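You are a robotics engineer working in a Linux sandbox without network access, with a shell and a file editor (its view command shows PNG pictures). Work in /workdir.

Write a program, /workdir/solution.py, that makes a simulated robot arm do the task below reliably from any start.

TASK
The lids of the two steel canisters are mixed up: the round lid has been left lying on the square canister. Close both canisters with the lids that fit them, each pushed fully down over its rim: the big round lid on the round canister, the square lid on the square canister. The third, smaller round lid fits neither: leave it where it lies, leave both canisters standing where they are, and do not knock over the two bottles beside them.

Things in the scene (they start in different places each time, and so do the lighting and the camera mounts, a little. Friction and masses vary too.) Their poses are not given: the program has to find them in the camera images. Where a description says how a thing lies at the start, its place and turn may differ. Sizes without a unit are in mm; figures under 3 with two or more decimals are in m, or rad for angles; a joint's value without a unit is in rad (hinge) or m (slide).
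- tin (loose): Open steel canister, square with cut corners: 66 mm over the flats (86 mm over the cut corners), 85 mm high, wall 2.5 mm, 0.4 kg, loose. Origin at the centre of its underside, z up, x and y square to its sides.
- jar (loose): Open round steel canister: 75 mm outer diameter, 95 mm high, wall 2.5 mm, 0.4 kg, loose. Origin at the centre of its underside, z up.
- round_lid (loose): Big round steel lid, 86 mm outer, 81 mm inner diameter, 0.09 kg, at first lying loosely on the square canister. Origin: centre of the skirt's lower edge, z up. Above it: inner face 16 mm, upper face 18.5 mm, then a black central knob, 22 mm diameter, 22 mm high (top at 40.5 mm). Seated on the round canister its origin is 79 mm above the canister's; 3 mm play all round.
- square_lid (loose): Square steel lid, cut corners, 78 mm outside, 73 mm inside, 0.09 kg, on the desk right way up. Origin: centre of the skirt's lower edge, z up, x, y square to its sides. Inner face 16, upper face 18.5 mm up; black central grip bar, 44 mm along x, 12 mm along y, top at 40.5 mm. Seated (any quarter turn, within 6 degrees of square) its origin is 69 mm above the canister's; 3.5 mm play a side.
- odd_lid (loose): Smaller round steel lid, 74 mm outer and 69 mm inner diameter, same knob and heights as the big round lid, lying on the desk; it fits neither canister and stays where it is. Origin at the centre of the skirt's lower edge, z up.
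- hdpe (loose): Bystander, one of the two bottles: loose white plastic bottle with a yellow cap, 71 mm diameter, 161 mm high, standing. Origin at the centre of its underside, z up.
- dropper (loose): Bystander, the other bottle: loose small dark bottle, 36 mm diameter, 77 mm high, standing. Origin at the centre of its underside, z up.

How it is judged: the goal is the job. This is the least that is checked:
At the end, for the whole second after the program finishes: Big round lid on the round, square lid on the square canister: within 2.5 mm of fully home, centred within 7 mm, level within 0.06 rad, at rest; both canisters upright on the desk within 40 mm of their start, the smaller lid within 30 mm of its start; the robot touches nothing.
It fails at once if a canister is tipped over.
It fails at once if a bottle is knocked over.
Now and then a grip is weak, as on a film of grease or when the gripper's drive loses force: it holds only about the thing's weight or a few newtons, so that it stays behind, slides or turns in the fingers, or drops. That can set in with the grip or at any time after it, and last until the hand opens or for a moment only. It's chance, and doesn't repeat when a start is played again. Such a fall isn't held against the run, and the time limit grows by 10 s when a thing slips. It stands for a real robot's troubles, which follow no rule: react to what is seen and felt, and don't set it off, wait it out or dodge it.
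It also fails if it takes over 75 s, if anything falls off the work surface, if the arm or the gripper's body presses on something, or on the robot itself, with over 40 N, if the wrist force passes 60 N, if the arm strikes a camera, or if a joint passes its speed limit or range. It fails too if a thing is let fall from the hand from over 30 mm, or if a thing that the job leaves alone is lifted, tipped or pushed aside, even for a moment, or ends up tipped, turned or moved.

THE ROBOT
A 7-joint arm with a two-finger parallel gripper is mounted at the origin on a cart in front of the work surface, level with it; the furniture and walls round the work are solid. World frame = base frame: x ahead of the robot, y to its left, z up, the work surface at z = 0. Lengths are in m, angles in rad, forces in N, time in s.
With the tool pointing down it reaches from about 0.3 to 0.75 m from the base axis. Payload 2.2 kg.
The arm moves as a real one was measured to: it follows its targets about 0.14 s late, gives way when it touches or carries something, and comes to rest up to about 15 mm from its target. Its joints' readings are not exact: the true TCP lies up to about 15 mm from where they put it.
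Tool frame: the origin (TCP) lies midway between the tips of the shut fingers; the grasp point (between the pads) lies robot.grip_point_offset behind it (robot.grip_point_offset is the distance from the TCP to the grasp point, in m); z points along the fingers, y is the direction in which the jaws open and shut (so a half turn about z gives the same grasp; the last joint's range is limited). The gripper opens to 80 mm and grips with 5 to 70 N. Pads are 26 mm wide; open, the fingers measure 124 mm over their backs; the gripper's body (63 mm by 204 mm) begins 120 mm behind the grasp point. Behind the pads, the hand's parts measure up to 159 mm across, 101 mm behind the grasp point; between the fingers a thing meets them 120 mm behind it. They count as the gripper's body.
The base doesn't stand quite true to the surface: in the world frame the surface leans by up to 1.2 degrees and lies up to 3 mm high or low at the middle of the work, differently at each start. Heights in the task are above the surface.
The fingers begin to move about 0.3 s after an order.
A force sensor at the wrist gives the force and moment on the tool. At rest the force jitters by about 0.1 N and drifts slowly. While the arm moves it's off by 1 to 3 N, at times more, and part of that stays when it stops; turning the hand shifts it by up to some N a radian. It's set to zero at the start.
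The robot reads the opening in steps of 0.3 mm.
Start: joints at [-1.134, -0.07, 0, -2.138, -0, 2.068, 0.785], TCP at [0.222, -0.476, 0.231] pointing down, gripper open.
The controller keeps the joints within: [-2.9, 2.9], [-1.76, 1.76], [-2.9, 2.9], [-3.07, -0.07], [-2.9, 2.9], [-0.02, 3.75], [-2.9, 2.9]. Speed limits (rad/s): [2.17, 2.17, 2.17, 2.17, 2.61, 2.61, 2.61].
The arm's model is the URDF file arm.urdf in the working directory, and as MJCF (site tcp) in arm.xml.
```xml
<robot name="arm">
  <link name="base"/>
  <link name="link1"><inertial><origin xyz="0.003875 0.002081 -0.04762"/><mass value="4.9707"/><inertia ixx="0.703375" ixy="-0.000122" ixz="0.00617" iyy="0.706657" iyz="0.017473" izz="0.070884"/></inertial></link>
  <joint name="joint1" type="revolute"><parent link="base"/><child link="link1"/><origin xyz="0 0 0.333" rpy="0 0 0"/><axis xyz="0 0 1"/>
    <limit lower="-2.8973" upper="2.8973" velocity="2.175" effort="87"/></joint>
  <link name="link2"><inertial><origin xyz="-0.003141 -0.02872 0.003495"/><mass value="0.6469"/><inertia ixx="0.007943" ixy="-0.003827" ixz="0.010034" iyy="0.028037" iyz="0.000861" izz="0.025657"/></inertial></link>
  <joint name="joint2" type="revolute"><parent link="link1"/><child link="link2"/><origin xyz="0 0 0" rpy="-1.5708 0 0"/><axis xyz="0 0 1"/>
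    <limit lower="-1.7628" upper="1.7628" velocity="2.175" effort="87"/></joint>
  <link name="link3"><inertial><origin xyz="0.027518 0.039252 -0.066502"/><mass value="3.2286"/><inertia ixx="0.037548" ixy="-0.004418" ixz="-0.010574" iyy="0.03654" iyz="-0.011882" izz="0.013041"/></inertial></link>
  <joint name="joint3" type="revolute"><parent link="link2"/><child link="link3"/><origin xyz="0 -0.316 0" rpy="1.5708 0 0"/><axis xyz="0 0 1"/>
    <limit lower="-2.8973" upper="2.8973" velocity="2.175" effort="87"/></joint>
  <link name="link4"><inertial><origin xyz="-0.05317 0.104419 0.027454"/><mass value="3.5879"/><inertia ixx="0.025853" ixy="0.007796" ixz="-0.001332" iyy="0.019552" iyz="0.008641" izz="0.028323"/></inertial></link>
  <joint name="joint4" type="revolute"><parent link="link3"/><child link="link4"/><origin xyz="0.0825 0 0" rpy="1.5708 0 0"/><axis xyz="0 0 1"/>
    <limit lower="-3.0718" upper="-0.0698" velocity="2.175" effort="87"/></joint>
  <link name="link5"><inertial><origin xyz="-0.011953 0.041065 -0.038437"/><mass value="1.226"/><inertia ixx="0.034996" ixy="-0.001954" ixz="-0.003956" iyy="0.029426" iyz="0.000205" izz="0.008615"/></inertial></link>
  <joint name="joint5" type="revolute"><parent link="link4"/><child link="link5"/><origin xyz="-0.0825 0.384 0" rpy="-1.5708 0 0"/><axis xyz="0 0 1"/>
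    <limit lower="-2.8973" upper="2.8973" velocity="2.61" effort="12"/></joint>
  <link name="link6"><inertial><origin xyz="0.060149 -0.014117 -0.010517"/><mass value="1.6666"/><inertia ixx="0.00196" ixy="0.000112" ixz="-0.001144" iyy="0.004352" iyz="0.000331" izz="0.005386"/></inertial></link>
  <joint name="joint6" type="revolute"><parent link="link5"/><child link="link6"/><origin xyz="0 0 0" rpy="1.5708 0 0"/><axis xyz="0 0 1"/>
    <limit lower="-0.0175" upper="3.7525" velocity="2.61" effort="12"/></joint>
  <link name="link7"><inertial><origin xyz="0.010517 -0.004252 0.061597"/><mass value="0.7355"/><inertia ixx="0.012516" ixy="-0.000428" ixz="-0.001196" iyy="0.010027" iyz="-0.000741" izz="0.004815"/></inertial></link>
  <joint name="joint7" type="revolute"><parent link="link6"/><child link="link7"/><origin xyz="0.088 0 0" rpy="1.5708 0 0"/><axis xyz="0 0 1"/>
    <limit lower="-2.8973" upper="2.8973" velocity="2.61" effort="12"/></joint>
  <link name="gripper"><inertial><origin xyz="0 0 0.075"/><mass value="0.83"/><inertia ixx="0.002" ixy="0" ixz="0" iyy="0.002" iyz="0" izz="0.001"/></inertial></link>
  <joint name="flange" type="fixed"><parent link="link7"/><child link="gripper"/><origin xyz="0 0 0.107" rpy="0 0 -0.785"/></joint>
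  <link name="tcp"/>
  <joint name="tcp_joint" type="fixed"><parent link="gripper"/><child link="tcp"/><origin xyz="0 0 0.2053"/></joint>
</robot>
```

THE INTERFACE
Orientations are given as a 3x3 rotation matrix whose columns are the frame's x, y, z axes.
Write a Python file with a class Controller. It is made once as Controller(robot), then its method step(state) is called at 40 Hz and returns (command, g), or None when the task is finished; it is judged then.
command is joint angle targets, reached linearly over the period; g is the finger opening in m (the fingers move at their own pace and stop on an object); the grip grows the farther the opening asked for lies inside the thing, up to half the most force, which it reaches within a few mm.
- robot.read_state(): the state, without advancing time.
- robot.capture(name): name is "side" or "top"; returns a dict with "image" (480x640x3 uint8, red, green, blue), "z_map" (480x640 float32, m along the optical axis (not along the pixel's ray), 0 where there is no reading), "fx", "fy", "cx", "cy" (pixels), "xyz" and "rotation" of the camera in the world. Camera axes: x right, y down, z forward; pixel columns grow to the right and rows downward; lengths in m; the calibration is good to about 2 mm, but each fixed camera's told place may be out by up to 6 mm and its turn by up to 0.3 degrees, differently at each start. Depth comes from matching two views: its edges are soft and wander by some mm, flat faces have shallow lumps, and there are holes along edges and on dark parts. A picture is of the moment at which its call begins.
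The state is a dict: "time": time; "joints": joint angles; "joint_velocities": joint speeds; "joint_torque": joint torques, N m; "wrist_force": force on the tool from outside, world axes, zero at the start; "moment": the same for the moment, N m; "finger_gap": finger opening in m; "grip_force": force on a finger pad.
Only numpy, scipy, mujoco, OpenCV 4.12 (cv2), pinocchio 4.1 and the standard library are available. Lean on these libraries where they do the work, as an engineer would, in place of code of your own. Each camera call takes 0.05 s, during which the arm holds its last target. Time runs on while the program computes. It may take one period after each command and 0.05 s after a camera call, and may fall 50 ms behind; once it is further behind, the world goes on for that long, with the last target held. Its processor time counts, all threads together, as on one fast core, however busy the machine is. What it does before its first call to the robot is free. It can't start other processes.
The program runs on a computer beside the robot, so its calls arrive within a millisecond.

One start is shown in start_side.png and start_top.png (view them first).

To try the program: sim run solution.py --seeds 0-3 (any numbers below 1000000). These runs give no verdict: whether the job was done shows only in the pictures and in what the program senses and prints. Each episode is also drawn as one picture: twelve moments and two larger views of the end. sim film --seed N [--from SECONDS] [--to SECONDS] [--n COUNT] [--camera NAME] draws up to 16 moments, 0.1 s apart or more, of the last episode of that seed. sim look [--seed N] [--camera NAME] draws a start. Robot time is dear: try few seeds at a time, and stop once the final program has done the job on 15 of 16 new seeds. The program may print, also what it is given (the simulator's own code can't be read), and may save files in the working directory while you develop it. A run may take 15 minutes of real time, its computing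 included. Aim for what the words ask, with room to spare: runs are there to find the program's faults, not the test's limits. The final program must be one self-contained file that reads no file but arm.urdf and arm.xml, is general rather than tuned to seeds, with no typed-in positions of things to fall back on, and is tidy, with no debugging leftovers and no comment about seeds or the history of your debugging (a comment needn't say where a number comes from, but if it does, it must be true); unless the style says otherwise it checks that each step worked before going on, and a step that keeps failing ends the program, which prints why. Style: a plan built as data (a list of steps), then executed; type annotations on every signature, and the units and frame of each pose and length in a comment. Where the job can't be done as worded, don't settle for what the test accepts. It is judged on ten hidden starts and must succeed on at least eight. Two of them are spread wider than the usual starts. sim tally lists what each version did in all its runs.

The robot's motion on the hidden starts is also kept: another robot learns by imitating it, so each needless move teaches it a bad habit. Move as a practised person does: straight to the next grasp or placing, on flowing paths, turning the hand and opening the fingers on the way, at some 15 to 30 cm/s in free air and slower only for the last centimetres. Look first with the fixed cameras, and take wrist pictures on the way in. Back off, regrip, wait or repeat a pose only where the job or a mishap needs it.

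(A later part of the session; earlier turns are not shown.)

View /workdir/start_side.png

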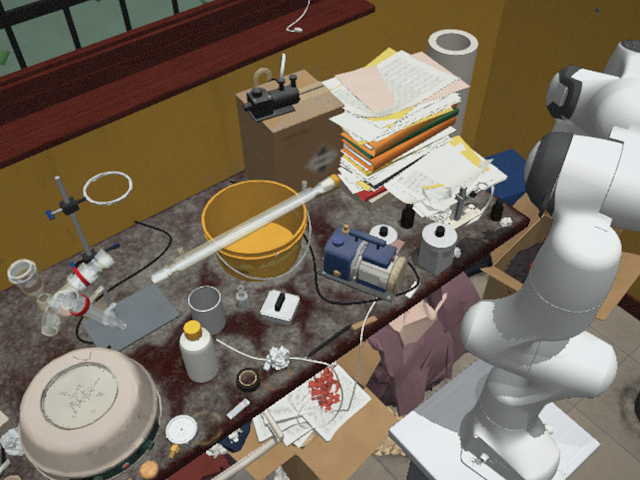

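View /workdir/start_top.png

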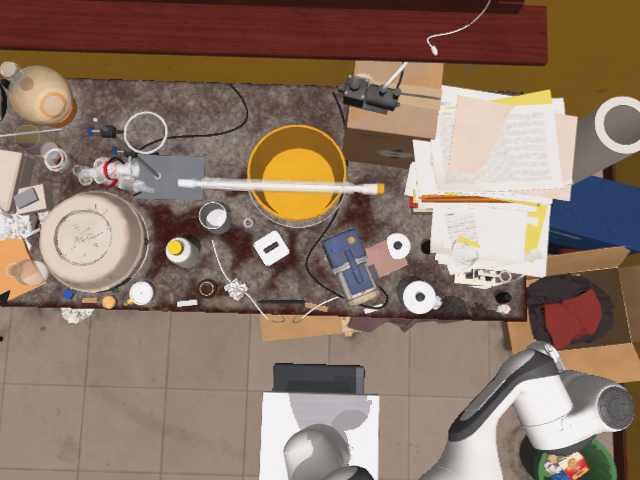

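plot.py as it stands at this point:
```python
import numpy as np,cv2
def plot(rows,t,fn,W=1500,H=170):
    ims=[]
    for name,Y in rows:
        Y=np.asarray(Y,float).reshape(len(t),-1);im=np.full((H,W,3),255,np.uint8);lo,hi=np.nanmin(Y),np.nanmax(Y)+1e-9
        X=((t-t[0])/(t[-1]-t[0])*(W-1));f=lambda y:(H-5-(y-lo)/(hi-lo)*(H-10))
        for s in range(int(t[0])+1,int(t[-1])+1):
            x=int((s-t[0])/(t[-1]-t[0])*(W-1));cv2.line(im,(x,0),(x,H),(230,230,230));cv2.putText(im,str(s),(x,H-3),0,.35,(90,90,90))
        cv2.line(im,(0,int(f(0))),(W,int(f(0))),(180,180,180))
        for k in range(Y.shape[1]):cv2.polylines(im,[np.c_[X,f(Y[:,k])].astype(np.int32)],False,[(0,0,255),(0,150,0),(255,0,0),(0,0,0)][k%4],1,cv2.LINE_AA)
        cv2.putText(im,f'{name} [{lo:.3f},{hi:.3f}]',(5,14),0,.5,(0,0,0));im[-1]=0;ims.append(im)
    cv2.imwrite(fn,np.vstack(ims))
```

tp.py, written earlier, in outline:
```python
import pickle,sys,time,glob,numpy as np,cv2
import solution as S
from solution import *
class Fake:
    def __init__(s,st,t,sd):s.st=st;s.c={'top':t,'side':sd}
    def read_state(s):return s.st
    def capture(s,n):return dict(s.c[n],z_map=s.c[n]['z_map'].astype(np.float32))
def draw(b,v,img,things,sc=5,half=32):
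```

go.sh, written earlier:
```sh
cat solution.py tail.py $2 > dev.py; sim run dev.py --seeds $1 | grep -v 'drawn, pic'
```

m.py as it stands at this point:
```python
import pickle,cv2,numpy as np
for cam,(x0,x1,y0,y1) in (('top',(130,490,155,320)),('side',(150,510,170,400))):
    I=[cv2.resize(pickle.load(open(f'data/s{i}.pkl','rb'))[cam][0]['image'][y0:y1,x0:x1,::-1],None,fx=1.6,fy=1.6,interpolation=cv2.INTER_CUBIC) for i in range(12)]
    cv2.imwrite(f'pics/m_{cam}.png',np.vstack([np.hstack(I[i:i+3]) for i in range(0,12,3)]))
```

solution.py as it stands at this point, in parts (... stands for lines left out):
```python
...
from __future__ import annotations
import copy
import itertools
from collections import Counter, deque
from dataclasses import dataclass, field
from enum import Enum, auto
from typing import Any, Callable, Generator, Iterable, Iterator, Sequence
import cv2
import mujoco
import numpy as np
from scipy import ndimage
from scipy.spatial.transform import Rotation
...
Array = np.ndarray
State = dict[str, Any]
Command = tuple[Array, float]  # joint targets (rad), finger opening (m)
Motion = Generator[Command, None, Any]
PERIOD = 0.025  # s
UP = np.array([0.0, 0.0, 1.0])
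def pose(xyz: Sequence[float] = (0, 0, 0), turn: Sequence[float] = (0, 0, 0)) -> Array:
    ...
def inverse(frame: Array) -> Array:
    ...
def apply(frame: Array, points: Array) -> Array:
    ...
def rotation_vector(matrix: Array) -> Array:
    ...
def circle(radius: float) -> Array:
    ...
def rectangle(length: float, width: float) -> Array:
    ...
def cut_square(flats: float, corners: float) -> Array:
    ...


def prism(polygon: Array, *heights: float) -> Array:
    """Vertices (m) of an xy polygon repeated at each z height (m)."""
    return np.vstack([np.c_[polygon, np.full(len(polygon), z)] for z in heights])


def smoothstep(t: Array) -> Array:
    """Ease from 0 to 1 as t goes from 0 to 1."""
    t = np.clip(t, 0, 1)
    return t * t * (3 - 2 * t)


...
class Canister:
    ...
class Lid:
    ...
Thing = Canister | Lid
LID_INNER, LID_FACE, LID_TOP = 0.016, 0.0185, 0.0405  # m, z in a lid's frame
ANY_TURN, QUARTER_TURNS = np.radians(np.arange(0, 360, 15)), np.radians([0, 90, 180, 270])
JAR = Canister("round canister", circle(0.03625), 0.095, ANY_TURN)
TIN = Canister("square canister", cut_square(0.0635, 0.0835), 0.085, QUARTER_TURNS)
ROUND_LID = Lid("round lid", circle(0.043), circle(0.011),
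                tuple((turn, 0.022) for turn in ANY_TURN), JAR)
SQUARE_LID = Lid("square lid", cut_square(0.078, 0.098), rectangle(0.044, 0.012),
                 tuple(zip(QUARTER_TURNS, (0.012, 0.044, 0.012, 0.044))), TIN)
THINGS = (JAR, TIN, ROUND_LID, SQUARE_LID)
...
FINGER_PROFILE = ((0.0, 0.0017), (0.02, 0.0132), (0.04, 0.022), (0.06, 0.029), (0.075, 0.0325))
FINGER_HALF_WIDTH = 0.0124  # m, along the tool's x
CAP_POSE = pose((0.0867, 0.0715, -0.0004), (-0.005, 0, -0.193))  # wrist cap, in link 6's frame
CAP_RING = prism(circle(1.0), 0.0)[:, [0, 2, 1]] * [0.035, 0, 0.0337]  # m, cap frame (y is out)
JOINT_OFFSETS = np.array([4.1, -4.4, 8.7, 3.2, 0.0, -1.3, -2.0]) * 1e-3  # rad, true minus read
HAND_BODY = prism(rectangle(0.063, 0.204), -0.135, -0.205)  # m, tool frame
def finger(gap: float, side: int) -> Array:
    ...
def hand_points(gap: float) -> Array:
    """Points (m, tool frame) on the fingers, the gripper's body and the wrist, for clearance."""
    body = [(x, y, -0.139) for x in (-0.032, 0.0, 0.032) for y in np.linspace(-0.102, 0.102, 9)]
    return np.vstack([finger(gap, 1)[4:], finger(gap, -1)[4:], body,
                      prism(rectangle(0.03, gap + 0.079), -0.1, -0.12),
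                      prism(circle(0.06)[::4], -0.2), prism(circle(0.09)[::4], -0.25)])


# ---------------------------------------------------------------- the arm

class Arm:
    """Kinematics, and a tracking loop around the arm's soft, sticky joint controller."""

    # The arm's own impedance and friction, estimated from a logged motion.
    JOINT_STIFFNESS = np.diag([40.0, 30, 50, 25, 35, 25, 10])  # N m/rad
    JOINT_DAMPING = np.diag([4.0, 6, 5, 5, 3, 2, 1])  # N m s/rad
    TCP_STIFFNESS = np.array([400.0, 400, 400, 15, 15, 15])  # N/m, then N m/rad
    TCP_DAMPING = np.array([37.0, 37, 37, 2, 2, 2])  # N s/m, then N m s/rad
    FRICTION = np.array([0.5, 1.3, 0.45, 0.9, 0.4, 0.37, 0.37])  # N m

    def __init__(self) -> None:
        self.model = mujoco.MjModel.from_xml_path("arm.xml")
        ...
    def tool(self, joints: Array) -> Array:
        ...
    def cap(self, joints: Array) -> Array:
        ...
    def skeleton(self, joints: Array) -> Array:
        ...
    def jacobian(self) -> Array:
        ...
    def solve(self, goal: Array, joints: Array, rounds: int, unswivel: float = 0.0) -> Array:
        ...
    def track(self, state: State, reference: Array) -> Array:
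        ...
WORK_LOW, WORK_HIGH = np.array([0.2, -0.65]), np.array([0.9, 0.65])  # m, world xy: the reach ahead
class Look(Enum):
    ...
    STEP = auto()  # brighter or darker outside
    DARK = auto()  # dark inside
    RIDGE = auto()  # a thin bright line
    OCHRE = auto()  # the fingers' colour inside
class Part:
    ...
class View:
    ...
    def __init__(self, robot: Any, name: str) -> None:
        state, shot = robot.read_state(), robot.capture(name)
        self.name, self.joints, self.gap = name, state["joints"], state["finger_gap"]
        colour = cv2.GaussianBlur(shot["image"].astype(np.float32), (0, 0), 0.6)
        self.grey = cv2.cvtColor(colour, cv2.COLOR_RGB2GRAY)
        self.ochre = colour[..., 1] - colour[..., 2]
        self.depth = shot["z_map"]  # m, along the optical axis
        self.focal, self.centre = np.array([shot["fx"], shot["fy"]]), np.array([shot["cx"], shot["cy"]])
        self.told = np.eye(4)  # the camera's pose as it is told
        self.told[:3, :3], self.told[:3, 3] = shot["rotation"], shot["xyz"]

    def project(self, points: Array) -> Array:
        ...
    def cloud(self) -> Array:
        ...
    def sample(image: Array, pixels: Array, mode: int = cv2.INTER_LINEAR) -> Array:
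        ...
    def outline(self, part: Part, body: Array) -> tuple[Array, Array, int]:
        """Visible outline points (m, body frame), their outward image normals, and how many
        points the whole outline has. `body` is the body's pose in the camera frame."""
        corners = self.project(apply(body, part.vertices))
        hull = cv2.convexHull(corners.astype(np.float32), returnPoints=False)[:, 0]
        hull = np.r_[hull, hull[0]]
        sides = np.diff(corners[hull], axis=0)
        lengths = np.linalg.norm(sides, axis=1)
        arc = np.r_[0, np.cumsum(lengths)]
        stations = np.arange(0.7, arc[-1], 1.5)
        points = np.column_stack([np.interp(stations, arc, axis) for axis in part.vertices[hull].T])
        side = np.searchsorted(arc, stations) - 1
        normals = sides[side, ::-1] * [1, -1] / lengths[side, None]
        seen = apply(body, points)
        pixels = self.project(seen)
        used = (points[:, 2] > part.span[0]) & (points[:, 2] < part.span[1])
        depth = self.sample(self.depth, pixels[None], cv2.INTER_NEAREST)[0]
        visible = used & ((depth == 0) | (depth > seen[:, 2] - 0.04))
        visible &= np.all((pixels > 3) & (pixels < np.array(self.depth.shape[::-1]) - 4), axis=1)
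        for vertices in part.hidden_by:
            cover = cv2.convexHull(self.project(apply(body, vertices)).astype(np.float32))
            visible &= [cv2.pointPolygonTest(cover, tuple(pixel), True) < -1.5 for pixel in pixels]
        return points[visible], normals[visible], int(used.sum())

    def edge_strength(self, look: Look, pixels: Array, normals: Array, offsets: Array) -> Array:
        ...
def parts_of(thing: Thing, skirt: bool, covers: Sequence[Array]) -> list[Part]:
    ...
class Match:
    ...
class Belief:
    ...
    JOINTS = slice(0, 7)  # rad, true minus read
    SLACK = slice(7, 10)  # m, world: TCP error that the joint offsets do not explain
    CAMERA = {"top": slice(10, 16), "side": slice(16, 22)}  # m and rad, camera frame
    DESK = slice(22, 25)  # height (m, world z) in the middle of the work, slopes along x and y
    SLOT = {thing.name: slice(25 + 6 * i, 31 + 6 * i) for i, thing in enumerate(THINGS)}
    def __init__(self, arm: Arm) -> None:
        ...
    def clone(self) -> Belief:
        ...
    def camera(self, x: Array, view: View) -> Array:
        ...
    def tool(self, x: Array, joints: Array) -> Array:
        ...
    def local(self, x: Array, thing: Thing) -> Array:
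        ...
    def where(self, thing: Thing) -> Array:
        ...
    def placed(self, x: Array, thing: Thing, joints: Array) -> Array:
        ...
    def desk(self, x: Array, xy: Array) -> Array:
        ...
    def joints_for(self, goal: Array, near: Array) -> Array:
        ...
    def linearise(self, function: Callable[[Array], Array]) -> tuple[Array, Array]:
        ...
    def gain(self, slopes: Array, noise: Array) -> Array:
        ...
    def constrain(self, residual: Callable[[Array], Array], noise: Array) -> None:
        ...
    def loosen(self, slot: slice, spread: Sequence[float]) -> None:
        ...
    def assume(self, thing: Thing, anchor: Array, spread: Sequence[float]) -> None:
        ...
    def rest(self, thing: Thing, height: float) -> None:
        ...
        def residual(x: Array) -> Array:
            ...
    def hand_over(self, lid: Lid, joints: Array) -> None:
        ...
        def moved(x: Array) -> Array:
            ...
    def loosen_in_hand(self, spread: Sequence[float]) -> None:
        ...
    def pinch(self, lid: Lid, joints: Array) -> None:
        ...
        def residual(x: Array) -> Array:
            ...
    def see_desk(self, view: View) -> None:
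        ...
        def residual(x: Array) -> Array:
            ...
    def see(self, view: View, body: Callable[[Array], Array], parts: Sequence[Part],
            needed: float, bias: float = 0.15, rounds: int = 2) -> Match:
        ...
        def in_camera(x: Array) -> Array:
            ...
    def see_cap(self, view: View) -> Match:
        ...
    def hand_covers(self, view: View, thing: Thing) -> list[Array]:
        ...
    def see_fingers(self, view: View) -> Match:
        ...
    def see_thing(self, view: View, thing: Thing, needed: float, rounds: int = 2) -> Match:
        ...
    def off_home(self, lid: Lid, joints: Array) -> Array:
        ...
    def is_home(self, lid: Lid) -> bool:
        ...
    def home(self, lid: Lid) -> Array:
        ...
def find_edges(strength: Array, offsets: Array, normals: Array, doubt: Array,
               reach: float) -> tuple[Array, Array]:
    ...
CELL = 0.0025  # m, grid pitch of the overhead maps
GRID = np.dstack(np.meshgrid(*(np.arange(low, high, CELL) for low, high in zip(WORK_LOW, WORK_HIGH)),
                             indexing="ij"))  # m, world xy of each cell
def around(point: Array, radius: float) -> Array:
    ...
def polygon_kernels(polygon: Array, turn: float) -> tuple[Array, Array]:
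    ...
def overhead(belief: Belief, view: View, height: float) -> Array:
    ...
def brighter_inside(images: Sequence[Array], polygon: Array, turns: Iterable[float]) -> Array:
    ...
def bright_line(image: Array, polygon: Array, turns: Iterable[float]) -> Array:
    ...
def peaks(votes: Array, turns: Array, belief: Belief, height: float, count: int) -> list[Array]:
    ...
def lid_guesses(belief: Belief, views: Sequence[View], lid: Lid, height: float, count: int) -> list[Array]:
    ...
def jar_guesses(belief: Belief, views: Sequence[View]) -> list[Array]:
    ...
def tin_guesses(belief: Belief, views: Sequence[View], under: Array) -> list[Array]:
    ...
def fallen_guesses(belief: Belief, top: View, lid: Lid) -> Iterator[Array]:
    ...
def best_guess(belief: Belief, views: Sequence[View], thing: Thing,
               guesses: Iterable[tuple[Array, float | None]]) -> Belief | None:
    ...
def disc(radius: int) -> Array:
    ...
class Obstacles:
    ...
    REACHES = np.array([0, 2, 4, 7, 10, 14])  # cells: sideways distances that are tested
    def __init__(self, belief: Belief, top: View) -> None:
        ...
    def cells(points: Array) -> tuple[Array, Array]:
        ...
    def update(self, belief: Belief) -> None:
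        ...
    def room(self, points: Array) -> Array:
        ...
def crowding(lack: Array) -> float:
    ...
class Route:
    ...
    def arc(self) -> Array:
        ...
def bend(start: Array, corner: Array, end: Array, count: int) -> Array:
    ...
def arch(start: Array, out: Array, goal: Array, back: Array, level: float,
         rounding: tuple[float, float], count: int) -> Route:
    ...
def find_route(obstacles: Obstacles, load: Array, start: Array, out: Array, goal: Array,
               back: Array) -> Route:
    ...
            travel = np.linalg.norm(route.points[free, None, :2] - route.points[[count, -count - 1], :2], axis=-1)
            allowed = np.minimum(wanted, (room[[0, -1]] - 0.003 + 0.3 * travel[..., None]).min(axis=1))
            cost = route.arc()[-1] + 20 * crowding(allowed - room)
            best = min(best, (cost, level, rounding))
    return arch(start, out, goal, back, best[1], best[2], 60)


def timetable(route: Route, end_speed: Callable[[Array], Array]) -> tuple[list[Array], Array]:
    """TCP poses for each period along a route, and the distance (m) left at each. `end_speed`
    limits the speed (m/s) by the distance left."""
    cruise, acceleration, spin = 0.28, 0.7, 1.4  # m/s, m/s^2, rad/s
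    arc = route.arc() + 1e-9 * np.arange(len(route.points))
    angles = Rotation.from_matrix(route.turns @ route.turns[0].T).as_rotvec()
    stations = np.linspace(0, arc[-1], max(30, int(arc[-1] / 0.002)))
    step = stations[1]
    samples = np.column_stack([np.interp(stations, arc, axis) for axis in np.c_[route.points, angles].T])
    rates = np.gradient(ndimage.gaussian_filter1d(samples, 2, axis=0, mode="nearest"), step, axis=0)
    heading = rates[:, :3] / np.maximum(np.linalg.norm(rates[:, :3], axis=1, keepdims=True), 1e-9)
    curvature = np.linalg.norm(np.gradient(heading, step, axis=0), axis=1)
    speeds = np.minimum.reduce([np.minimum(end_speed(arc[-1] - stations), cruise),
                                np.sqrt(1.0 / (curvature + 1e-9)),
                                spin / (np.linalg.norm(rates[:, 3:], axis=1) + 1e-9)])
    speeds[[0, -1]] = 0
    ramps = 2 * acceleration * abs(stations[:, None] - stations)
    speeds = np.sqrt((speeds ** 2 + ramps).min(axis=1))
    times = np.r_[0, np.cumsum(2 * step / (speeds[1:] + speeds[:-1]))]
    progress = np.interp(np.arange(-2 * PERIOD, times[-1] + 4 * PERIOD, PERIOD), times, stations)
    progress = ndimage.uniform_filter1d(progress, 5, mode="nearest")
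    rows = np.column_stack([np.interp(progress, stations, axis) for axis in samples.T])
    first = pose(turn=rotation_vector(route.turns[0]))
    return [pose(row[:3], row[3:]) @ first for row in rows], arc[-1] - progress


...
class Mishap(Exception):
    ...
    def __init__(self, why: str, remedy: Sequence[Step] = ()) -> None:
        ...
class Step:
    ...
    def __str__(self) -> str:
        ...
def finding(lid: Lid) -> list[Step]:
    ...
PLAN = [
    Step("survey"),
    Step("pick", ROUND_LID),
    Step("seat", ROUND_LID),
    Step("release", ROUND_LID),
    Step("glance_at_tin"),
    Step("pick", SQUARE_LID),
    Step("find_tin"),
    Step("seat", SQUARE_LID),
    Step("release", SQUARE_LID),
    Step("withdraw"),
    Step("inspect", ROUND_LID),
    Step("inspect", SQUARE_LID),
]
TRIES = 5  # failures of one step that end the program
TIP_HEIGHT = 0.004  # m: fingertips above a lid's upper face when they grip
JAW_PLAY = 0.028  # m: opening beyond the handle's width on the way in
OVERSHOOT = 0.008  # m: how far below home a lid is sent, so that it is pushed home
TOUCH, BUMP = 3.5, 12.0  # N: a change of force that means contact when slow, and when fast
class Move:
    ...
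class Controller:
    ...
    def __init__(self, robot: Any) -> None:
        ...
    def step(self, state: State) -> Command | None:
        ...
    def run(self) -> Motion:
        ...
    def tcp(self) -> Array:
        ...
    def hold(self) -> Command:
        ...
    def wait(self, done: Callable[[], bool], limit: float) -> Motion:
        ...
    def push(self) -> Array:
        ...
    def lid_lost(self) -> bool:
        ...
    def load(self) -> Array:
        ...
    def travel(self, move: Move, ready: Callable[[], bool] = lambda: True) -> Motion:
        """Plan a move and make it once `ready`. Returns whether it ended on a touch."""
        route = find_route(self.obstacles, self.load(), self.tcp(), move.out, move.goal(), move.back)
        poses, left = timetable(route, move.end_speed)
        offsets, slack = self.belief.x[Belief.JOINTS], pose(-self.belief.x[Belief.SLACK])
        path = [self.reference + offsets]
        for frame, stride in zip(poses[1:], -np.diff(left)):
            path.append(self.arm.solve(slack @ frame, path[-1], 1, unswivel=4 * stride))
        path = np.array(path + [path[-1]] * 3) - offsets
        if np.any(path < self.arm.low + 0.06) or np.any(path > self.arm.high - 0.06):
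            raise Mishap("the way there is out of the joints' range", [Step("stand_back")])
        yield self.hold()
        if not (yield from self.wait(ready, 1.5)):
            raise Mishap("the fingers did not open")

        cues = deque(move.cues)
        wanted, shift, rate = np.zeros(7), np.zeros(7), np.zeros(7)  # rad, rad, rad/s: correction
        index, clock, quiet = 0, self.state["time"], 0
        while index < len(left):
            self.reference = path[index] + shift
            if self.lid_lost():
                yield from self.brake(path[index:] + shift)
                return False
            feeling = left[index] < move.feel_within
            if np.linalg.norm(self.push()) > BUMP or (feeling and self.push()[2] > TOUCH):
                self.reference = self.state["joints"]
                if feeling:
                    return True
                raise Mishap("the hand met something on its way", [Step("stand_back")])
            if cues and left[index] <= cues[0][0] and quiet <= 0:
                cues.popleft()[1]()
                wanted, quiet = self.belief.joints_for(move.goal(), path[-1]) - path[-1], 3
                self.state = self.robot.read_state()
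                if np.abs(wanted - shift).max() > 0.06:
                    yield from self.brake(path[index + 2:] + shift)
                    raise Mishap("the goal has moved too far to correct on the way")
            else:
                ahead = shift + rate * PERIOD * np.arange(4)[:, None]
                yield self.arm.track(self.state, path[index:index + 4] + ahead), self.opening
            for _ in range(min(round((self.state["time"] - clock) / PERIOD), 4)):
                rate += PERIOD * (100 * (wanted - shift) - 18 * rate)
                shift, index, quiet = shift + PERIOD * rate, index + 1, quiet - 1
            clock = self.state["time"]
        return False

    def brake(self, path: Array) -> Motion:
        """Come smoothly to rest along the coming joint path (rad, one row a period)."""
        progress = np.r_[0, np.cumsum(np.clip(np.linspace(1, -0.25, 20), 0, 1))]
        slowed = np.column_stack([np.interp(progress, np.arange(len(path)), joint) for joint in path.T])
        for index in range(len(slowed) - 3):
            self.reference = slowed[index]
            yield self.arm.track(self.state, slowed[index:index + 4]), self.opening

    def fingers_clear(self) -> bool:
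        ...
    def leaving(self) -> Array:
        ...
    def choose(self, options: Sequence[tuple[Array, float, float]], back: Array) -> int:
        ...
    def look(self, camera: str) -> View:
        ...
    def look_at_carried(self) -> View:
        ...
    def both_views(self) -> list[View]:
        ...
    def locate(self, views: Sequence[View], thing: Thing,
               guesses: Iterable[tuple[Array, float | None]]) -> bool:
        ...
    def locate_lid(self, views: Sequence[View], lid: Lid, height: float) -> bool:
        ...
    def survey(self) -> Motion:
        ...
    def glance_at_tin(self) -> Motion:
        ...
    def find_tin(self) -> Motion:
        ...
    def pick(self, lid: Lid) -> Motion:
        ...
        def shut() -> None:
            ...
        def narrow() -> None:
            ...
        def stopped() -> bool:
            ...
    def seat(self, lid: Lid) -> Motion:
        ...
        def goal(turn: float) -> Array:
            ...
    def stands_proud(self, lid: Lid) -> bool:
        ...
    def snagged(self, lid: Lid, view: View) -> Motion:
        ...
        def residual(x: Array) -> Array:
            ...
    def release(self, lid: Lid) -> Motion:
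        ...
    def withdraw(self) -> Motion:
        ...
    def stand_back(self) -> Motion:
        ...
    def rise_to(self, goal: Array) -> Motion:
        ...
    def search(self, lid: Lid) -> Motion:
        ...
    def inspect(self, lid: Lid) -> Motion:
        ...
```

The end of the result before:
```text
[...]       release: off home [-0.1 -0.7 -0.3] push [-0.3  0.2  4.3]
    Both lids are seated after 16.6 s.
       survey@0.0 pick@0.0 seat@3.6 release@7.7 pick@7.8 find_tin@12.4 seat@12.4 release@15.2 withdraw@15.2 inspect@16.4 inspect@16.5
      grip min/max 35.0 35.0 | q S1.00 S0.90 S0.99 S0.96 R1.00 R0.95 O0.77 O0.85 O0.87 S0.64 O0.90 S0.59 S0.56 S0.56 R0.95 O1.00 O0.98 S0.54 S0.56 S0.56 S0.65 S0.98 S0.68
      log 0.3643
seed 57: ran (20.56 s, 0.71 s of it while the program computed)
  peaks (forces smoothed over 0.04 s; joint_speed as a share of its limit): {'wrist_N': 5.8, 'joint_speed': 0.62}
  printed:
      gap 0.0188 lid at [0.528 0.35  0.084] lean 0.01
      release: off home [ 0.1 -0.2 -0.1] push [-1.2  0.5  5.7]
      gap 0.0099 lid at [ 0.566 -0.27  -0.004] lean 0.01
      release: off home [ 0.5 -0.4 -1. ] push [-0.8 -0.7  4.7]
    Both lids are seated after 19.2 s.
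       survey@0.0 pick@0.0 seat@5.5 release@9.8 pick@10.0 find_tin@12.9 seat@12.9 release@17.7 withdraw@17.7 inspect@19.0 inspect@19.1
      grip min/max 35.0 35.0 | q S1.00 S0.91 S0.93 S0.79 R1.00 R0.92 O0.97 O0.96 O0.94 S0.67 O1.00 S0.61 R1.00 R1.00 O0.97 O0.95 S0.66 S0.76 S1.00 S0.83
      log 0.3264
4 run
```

```bash
cd /workdir; cat > jv.py <<'E'
import pickle,sys,numpy as np
from plot import plot
log,*_=pickle.load(open(f'data/r_{sys.argv[1]}.pkl','rb'))
t=np.array([l[0]['time'] for l in log]);g=lambda k:np.array([l[0][k] for l in log]);R=np.array([l[2] for l in log]);C=np.array([l[1][0] for l in log])
plot([(f'q{j+1}',np.c_[g('joints')[:,j],R[:,j],C[:,j]]) for j in range(7)]+[('v1-4',g('joint_velocities')[:,:4]),('v5-7',g('joint_velocities')[:,4:]),('xyz',np.array([l[3][:3,3] for l in log]))],t,'pics/a.png',H=130)
E
python ev.py 0.3395 >/dev/null; python jv.py 0.3395; ls -t pics | head -5
```

View /workdir/pics/a.png

View /workdir/pics/b.png

```text
a.png
b.png
film_26_57.png
film_26_54.png
film_26_42.png
```

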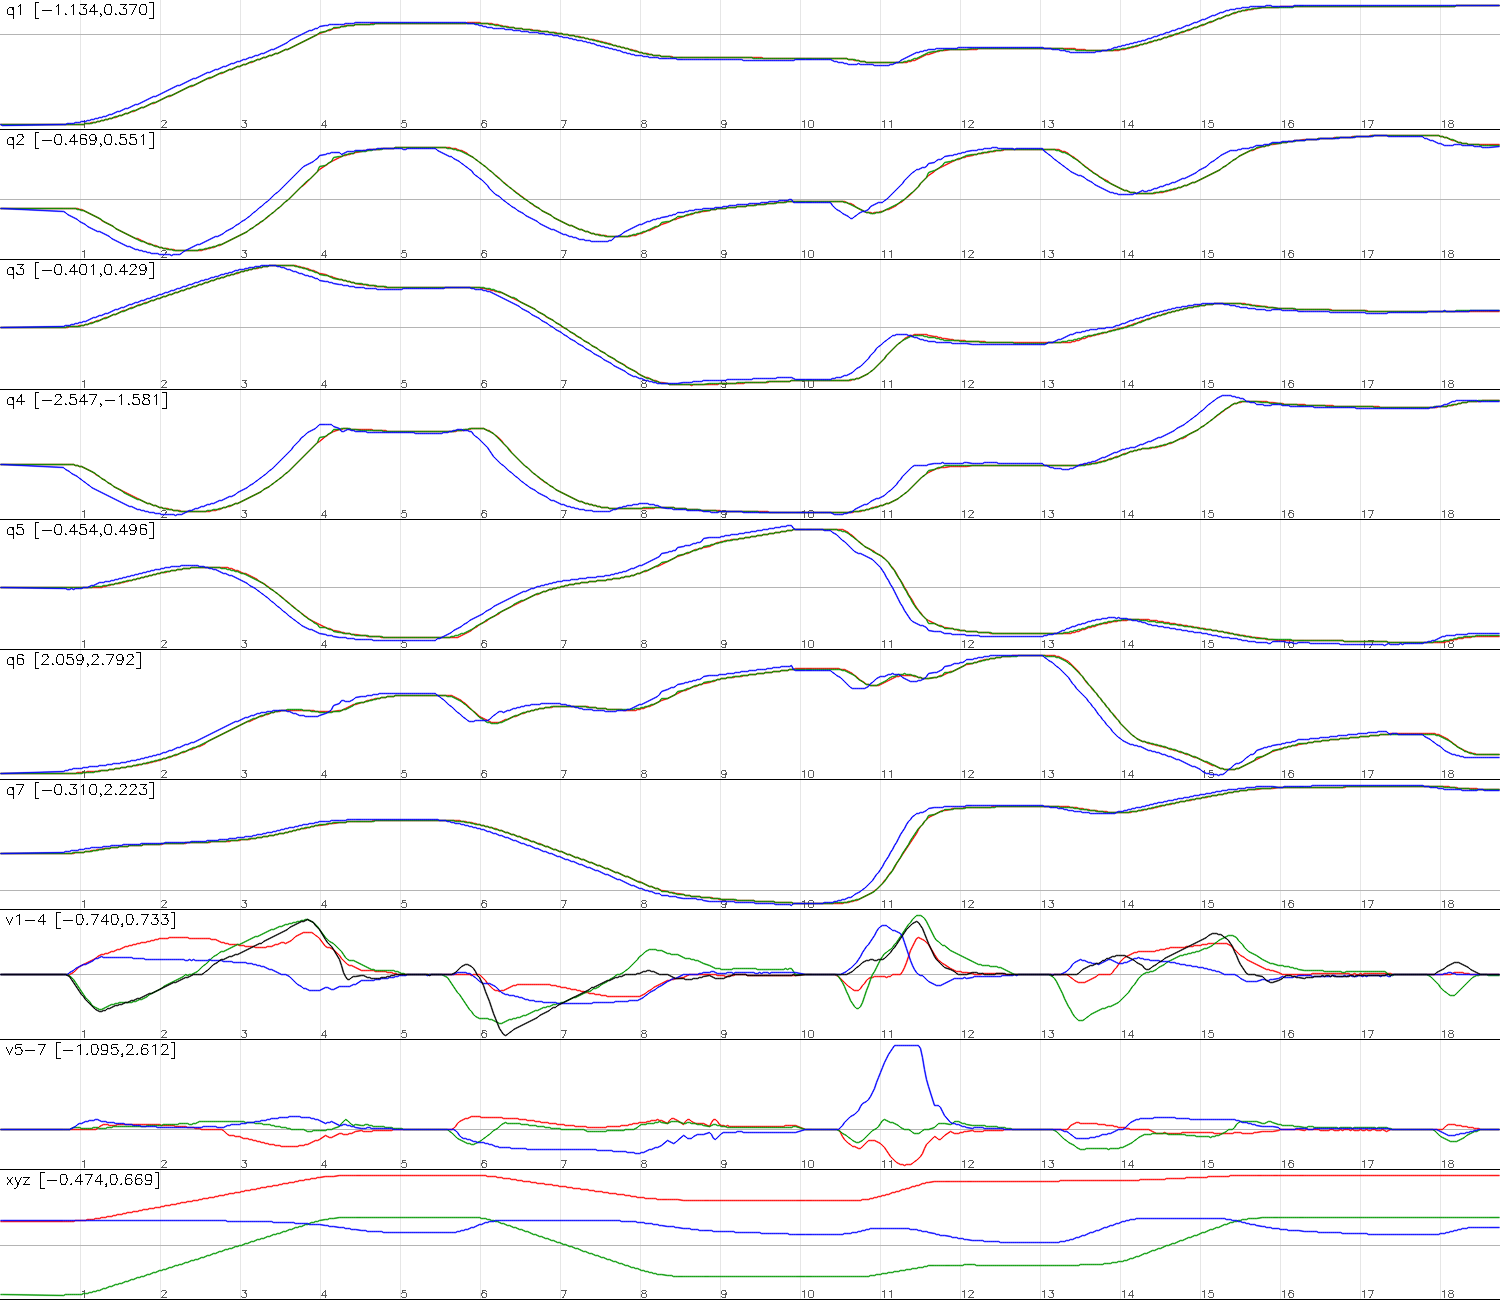

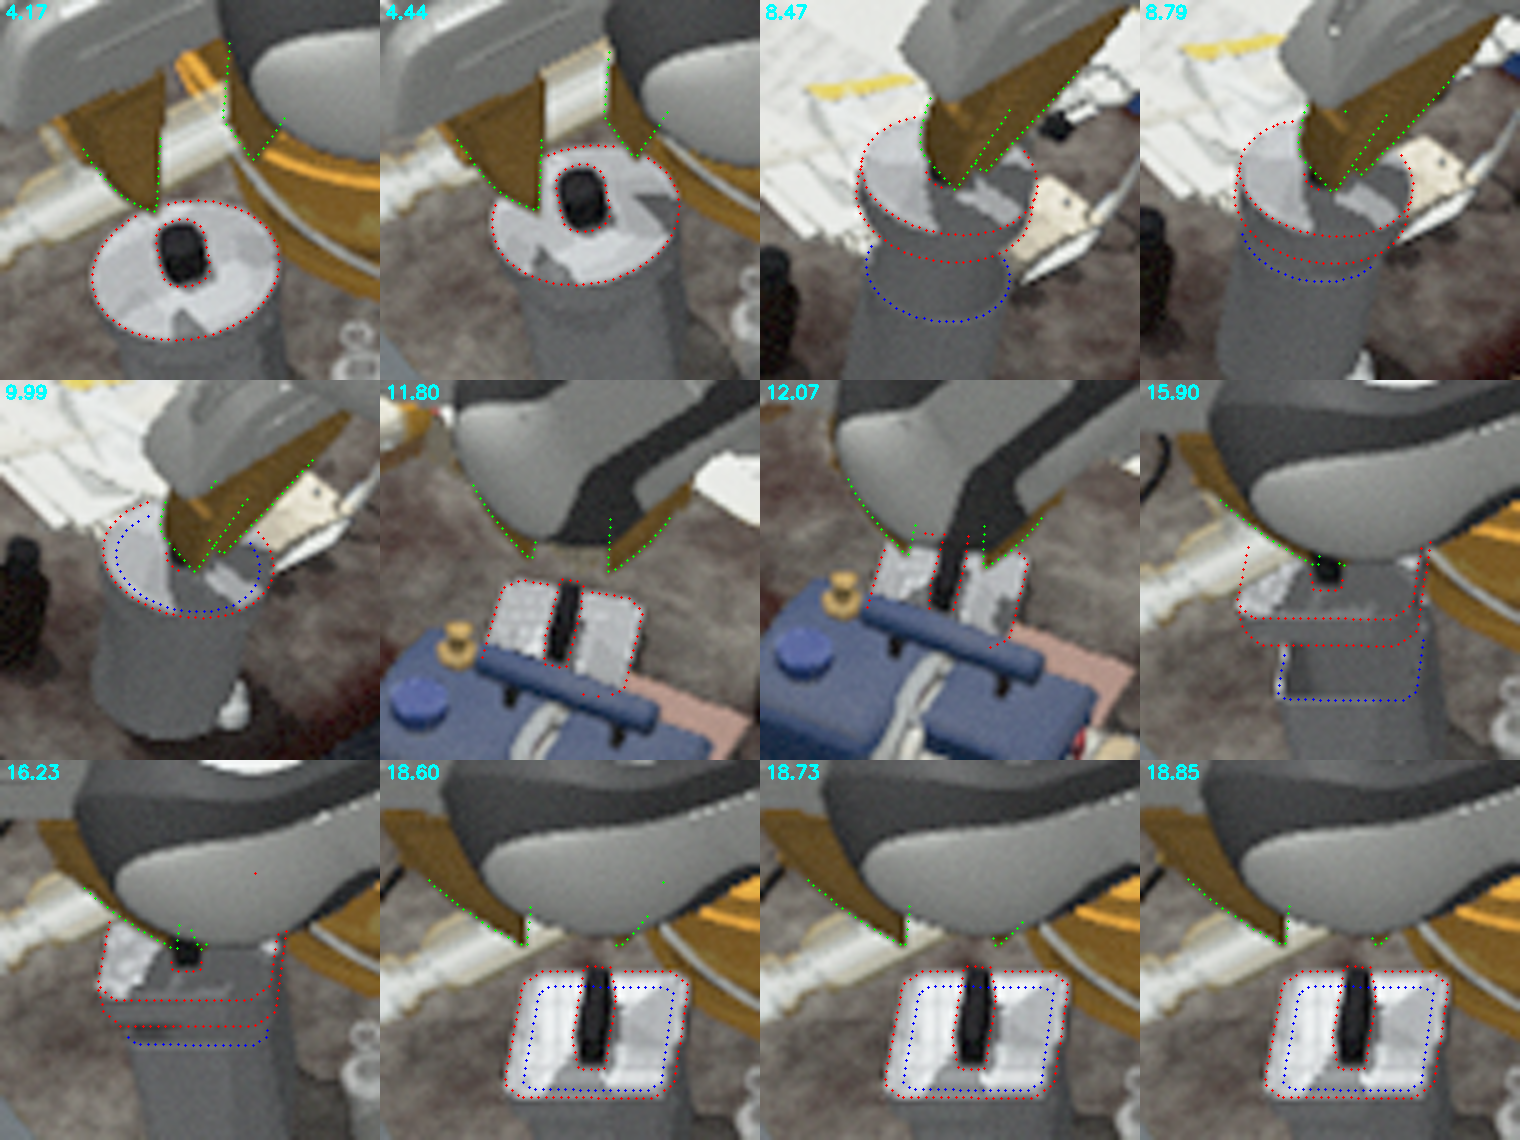

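```bash
cd /workdir; python - <<'E'
s=open('solution.py').read()
def R(a,b):
    global s
    assert s.count(a)==1,(s.count(a),a);s=s.replace(a,b)
def B(a,b,new):
    global s
    i=s.index(a);j=s.index(b,i) if b else len(s);s=s[:i]+new+s[j:]
B("def timetable","# ------",'''def timetable(belief: Belief, joints: Array, route: Route,
              end_speed: Callable[[Array], Array]) -> tuple[Array, Array]:
    """Joint readings (rad) for each period along a route that starts at `joints`, and the
    distance (m) left at each. `end_speed` limits the speed (m/s) by the distance left."""
    cruise, acceleration, sideways = 0.28, 0.7, 1.0  # m/s, m/s^2, m/s^2
    arm, offsets = belief.arm, belief.x[Belief.JOINTS]
    angles = Rotation.from_matrix(route.turns @ route.turns[0].T).as_rotvec()
    track = np.c_[route.points - belief.x[Belief.SLACK], angles]
    arc = np.r_[0, np.cumsum(np.linalg.norm(np.diff(track, axis=0) * [1, 1, 1, 0.02, 0.02, 0.02], axis=1) + 1e-9)]
    stations = np.linspace(0, arc[-1], max(30, int(arc[-1] / 0.003)))
    step, samples = stations[1], resample(stations, arc, track)
    first, path = pose(turn=rotation_vector(route.turns[0])), [joints + offsets]
    for row in samples[1:]:
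        path.append(arm.solve(pose(row[:3], row[3:]) @ first, path[-1], 1, unswivel=12 * step))
    path = np.array(path) - offsets

    def rate(values: Array) -> Array:
        return ndimage.gaussian_filter1d(np.gradient(values, step, axis=0), 1.5, axis=0, mode="nearest")

    bending = np.linalg.norm(np.gradient(rate(samples[:, :3]), step, axis=0), axis=1)
    speeds = np.minimum.reduce([np.minimum(end_speed(arc[-1] - stations), cruise),
                                np.sqrt(sideways / (bending + 1e-9)),
                                (0.55 * arm.SPEED_LIMITS / (abs(rate(path)) + 1e-9)).min(axis=1)])
    speeds[[0, -1]] = 0
    speeds = np.sqrt((speeds ** 2 + 2 * acceleration * abs(stations[:, None] - stations)).min(axis=1))
    times = np.r_[0, np.cumsum(2 * step / (speeds[1:] + speeds[:-1]))]
    clock = np.arange(-2 * PERIOD, times[-1] + 4 * PERIOD, PERIOD)
    timed = ndimage.uniform_filter1d(resample(clock, times, np.c_[path, stations]), 5, axis=0, mode="nearest")
    return timed[:, :7], arc[-1] - timed[:, 7]


''')
R("def smoothstep",'''def resample(wanted: Array, given: Array, rows: Array) -> Array:
    """Interpolate rows, known at the positions `given`, at the positions `wanted`."""
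    return np.column_stack([np.interp(wanted, given, column) for column in rows.T])


def smoothstep''')
R("np.column_stack([np.interp(stations, arc, axis) for axis in part.vertices[hull].T])","resample(stations, arc, part.vertices[hull])")
R("np.column_stack([np.interp(progress, np.arange(len(path)), joint) for joint in path.T])","resample(progress, np.arange(len(path)), path)")
R("0.37, 0.37])  # N m\n","0.37, 0.37])  # N m\n\n    SPEED_LIMITS = np.array([2.17] * 4 + [2.61] * 3)  # rad/s\n")
B("        poses, left = timetable","        if np.any(path <",'''        path, left = timetable(self.belief, self.reference, route, move.end_speed)
        path = np.pad(path, ((0, 3), (0, 0)), mode="edge")
''')
R('''        self.depth = shot["z_map"]  # m, along the optical axis
''','''        self.depth = shot["z_map"]  # m, along the optical axis; 0 in holes
        known = np.where(self.depth > 0, self.depth, np.float32(np.inf))
        self.front = np.where(self.depth > 0, known, cv2.erode(known, np.ones((5, 5), np.uint8)))  # holes filled
''')
R('''        depth = self.sample(self.depth, pixels[None], cv2.INTER_NEAREST)[0]
        visible = used & ((depth == 0) | (depth > seen[:, 2] - 0.04))
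''','''        visible = used & (self.sample(self.front, pixels[None], cv2.INTER_NEAREST)[0] > seen[:, 2] - 0.045)
''')
open('solution.py','w').write(s)
E
cat > tc.py <<'E'
from tp import *
import dataclasses
for cor in(.096,.098,.1,.102,.104):
  Q=[];object.__setattr__(SQUARE_LID,'face',cut_square(.078,cor))
  for i in (0,1,2,3,4,7,8,9):
    d=pickle.load(open(f'data/s{i}.pkl','rb'));r=Fake(d['st'],d['top'][0],d['side'][0]);V=[View(r,'top'),View(r,'side')];b=Belief(Arm())
    for v in V:b.see_desk(v)
    b=best_guess(b,V,SQUARE_LID,[(g,0) for g in lid_guesses(b,V,SQUARE_LID,0,2)]);Q.append([b.see_thing(v,SQUARE_LID,2).quality for v in V])
  print(cor,np.mean(Q,0))
E
python tc.py
cat > hook_drop.py <<'E'
def HOOK(s):
    # drop lid number K at D seconds into its carry
    import json;old=s.step.__func__;st={'t':None,'done':False}
    base=_C.step
    def step(self,state):
        c=base(self,state)
        cfg=CFG[KEY(self)] if self.pics else None
        if cfg and c is not None and not st['done']:
            if st['t'] is None and self.belief.carried is (ROUND_LID,SQUARE_LID)[cfg[0]]:st['t']=state['time']
            if st['t'] is not None and state['time']>st['t']+cfg[1]:
                if state['time']<st['t']+cfg[1]+.15:c=(c[0],self.width+.006)
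                else:st['done']=True;print('  DROP near',self.tcp()[:3,3].round(3))
        return c
    _C.step=step
KEY=lambda s:'%.4f'%s.pics[0][2]['xyz'][0]
CFG={'0.3395':(0,0.),'0.3666':(0,.6),'0.3915':(0,1.4),'0.3264':(1,1.6)}
E
bash go.sh 0,1,42,57 hook_drop.py
```

```text
0.096 [0.93274393 0.8832383 ]
0.098 [0.97164782 0.91122398]
0.1 [0.98596939 0.91982789]
0.102 [0.98108586 0.93225262]
0.104 [0.95370986 0.92160279]
seed 0: ran (24.75 s, 0.78 s of it while the program computed)
  peaks (forces smoothed over 0.04 s; joint_speed as a share of its limit): {'wrist_N': 4.16, 'joint_speed': 0.47}
  printed:
      gap 0.0188 lid at [0.521 0.203 0.086] lean 0.01
      DROP near [0.51  0.136 0.207]
      release: off home [ 36.  212.8 127.6] push [ 1.1  1.5 -0. ]
    6.8 s, seat (round lid): the lid has slipped from the fingers
      gap 0.0169 lid at [ 0.462  0.027 -0.001] lean 0.01
      release: off home [ 0.2 -0.3 -0.1] push [-0.6  0.6  4.9]
      gap 0.0092 lid at [ 0.539  0.089 -0.001] lean 0.30
      release: off home [ 1.3 -0.4 -0.2] push [-0.2 -0.2  4.1]
    Both lids are seated after 23.4 s.
       survey@0.0 pick@0.0 seat@5.0 release@6.8 stand_back@6.8 search@8.8 pick@8.9 seat@11.6 release@15.2 pick@15.4 find_tin@19.1 seat@19.1 release@21.9 withdraw@22.0 inspect@23.2 inspect@23.3
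      grip min/max 0.0 35.0 | q S0.98 S0.88 S0.90 S0.85 R0.98 R0.96 O0.26 O0.63 S0.99 S0.91 R0.98 R1.00 O0.98 O1.00 O0.82 S0.24 S0.31 S0.28 O0.94 S0.19 S0.20 S0.19 R1.00 R0.98 O1.00 O0.00 S0.61 S0.50 S0.52 S0.54 S0.77 S0.59
      log 0.3666
seed 1: ran (24.12 s, 0.78 s of it while the program computed)
  peaks (forces smoothed over 0.04 s; joint_speed as a share of its limit): {'wrist_N': 4.66, 'joint_speed': 0.5}
  printed:
      gap 0.0188 lid at [ 0.52  -0.234  0.082] lean 0.02
      DROP near [0.573 0.053 0.203]
      release: off home [ -8.3 -44.8  95.8] push [-0.3 -0.5  0. ]
    6.3 s, seat (round lid): the lid has slipped from the fingers
      gap 0.0188 lid at [ 0.466  0.171 -0.003] lean 0.02
      release: off home [ 0.2  0.2 -0. ] push [-0.7 -0.   4.3]
      gap 0.0099 lid at [ 0.645 -0.157 -0.006] lean 0.14
      release: off home [0.2 0.1 0.3] push [-1.5  1.7  6. ]
    Both lids are seated after 22.7 s.
       survey@0.0 pick@0.0 seat@3.8 release@6.3 stand_back@6.3 search@8.9 pick@9.1 seat@11.8 release@14.6 pick@14.8 find_tin@18.7 seat@18.7 release@21.3 withdraw@21.4 inspect@22.6 inspect@22.6
      grip min/max 0.0 35.0 | q S0.99 S0.88 S0.95 S1.00 R1.00 R1.00 O0.87 O0.97 S0.98 S0.96 R1.00 R1.00 O0.90 O0.93 O0.80 S0.31 S0.31 S0.30 O0.88 S0.37 S0.37 S0.37 R0.98 O0.98 O0.96 O0.77 S0.41 S0.41 S0.42 O0.81 S0.37 S0.41 S0.44 S0.97 S0.81
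      log 0.3915
seed 42: ran (19.82 s, 3.82 s of it while the program computed)
  peaks (forces smoothed over 0.04 s; joint_speed as a share of its limit): {'wrist_N': 2.94, 'joint_speed': 0.36}
  printed:
      gap 0.0181 lid at [0.664 0.266 0.091] lean 0.30
      DROP near [0.664 0.266 0.12 ]
      release: off home [202.3 491.6 124. ] push [-0.4  0.9 -1.4]
    6.7 s, seat (round lid): the lid has slipped from the fingers
    9.3 s, search (round lid): it is not to be seen right way up
    11.4 s, search (round lid): it is not to be seen right way up
    13.5 s, search (round lid): it is not to be seen right way up
    15.6 s, search (round lid): it is not to be seen right way up
    17.8 s, search (round lid): it is not to be seen right way up
    Giving up: search (round lid) failed 5 times.
       survey@0.0 pick@0.0 seat@5.5 release@6.6 stand_back@6.7 search@9.3 stand_back@9.3 search@11.4 stand_back@11.4 search@13.5 stand_back@13.5 search@15.6 stand_back@15.6 search@17.8
      grip min/max 0.0 35.0 | q S0.97 S0.98 S0.95 S1.00 R0.95 R0.96 O0.77 O0.85 S0.33 S0.43 S0.32 S0.45 S0.00 S0.41 S0.32 S0.35 S0.40 S0.42 S0.37 S0.36 S0.52 S0.38 S0.35 S0.51 S0.41 S0.41 S0.48 S0.37 S0.44 S0.48 S0.41 S0.50 S0.33 S0.38 S0.49 S0.41 S0.37 S0.37 S0.48 S0.42 S0.37 S0.47 S0.38 S0.46 S0.24 S0.28 S0.41 S0.25 S0.46 S0.42 S0.27 S0.30 S0.46 S0.36 S0.38 
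      log 0.3395
seed 57: ran (32.48 s, 8.06 s of it while the program computed)
  peaks (forces smoothed over 0.04 s; joint_speed as a share of its limit): {'wrist_N': 5.55, 'joint_speed': 0.6}
  printed:
      gap 0.0188 lid at [0.528 0.35  0.084] lean 0.01
      release: off home [ 0.1 -0.2 -0.1] push [-1.2  0.9  6. ]
      gap 0.0099 lid at [ 0.565 -0.27  -0.004] lean 0.01
      DROP near [ 0.551 -0.041  0.273]
      release: off home [-178.4  -77.8  167.5] push [ 0.7 -0.4 -0.6]
    15.6 s, seat (square lid): the lid has slipped from the fingers
    17.8 s, search (square lid): it is not to be seen right way up
    20.6 s, search (square lid): it is not to be seen right way up
    23.6 s, search (square lid): it is not to be seen right way up
    26.6 s, search (square lid): it is not to be seen right way up
    29.6 s, search (square lid): it is not to be seen right way up
    Giving up: search (square lid) failed 5 times.
       survey@0.0 pick@0.0 seat@5.6 release@9.9 pick@10.0 find_tin@12.8 seat@12.8 release@15.5 stand_back@15.6 search@17.8 stand_back@17.8 search@20.6 stand_back@20.6 search@23.6 stand_back@23.6 search@26.6 stand_back@26.6 search@29.6
      grip min/max 0.0 35.0 | q S1.00 S0.91 S0.89 S0.82 R1.00 R0.92 O0.97 O0.99 O1.00 S0.67 O1.00 S0.60 S0.61 S0.57 R1.00 R1.00 O1.00 O0.98 S0.23 S0.27 S0.39 S0.24 S0.32 S0.26 S0.36 S0.00 S0.28 S0.00 S0.36 S0.29 S0.00 S0.35 S0.28 S0.00 S0.37 S0.32 S0.00 S0.32 S0.28 S0.00 S0.27 S0.31 S0.00 S0.34 S0.31 S0.00 S0.44 S0.23 S0.47 S0.42 S0.35 S0.00 S0.25 S0.27 S0.00 
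      log 0.3264
4 run
```

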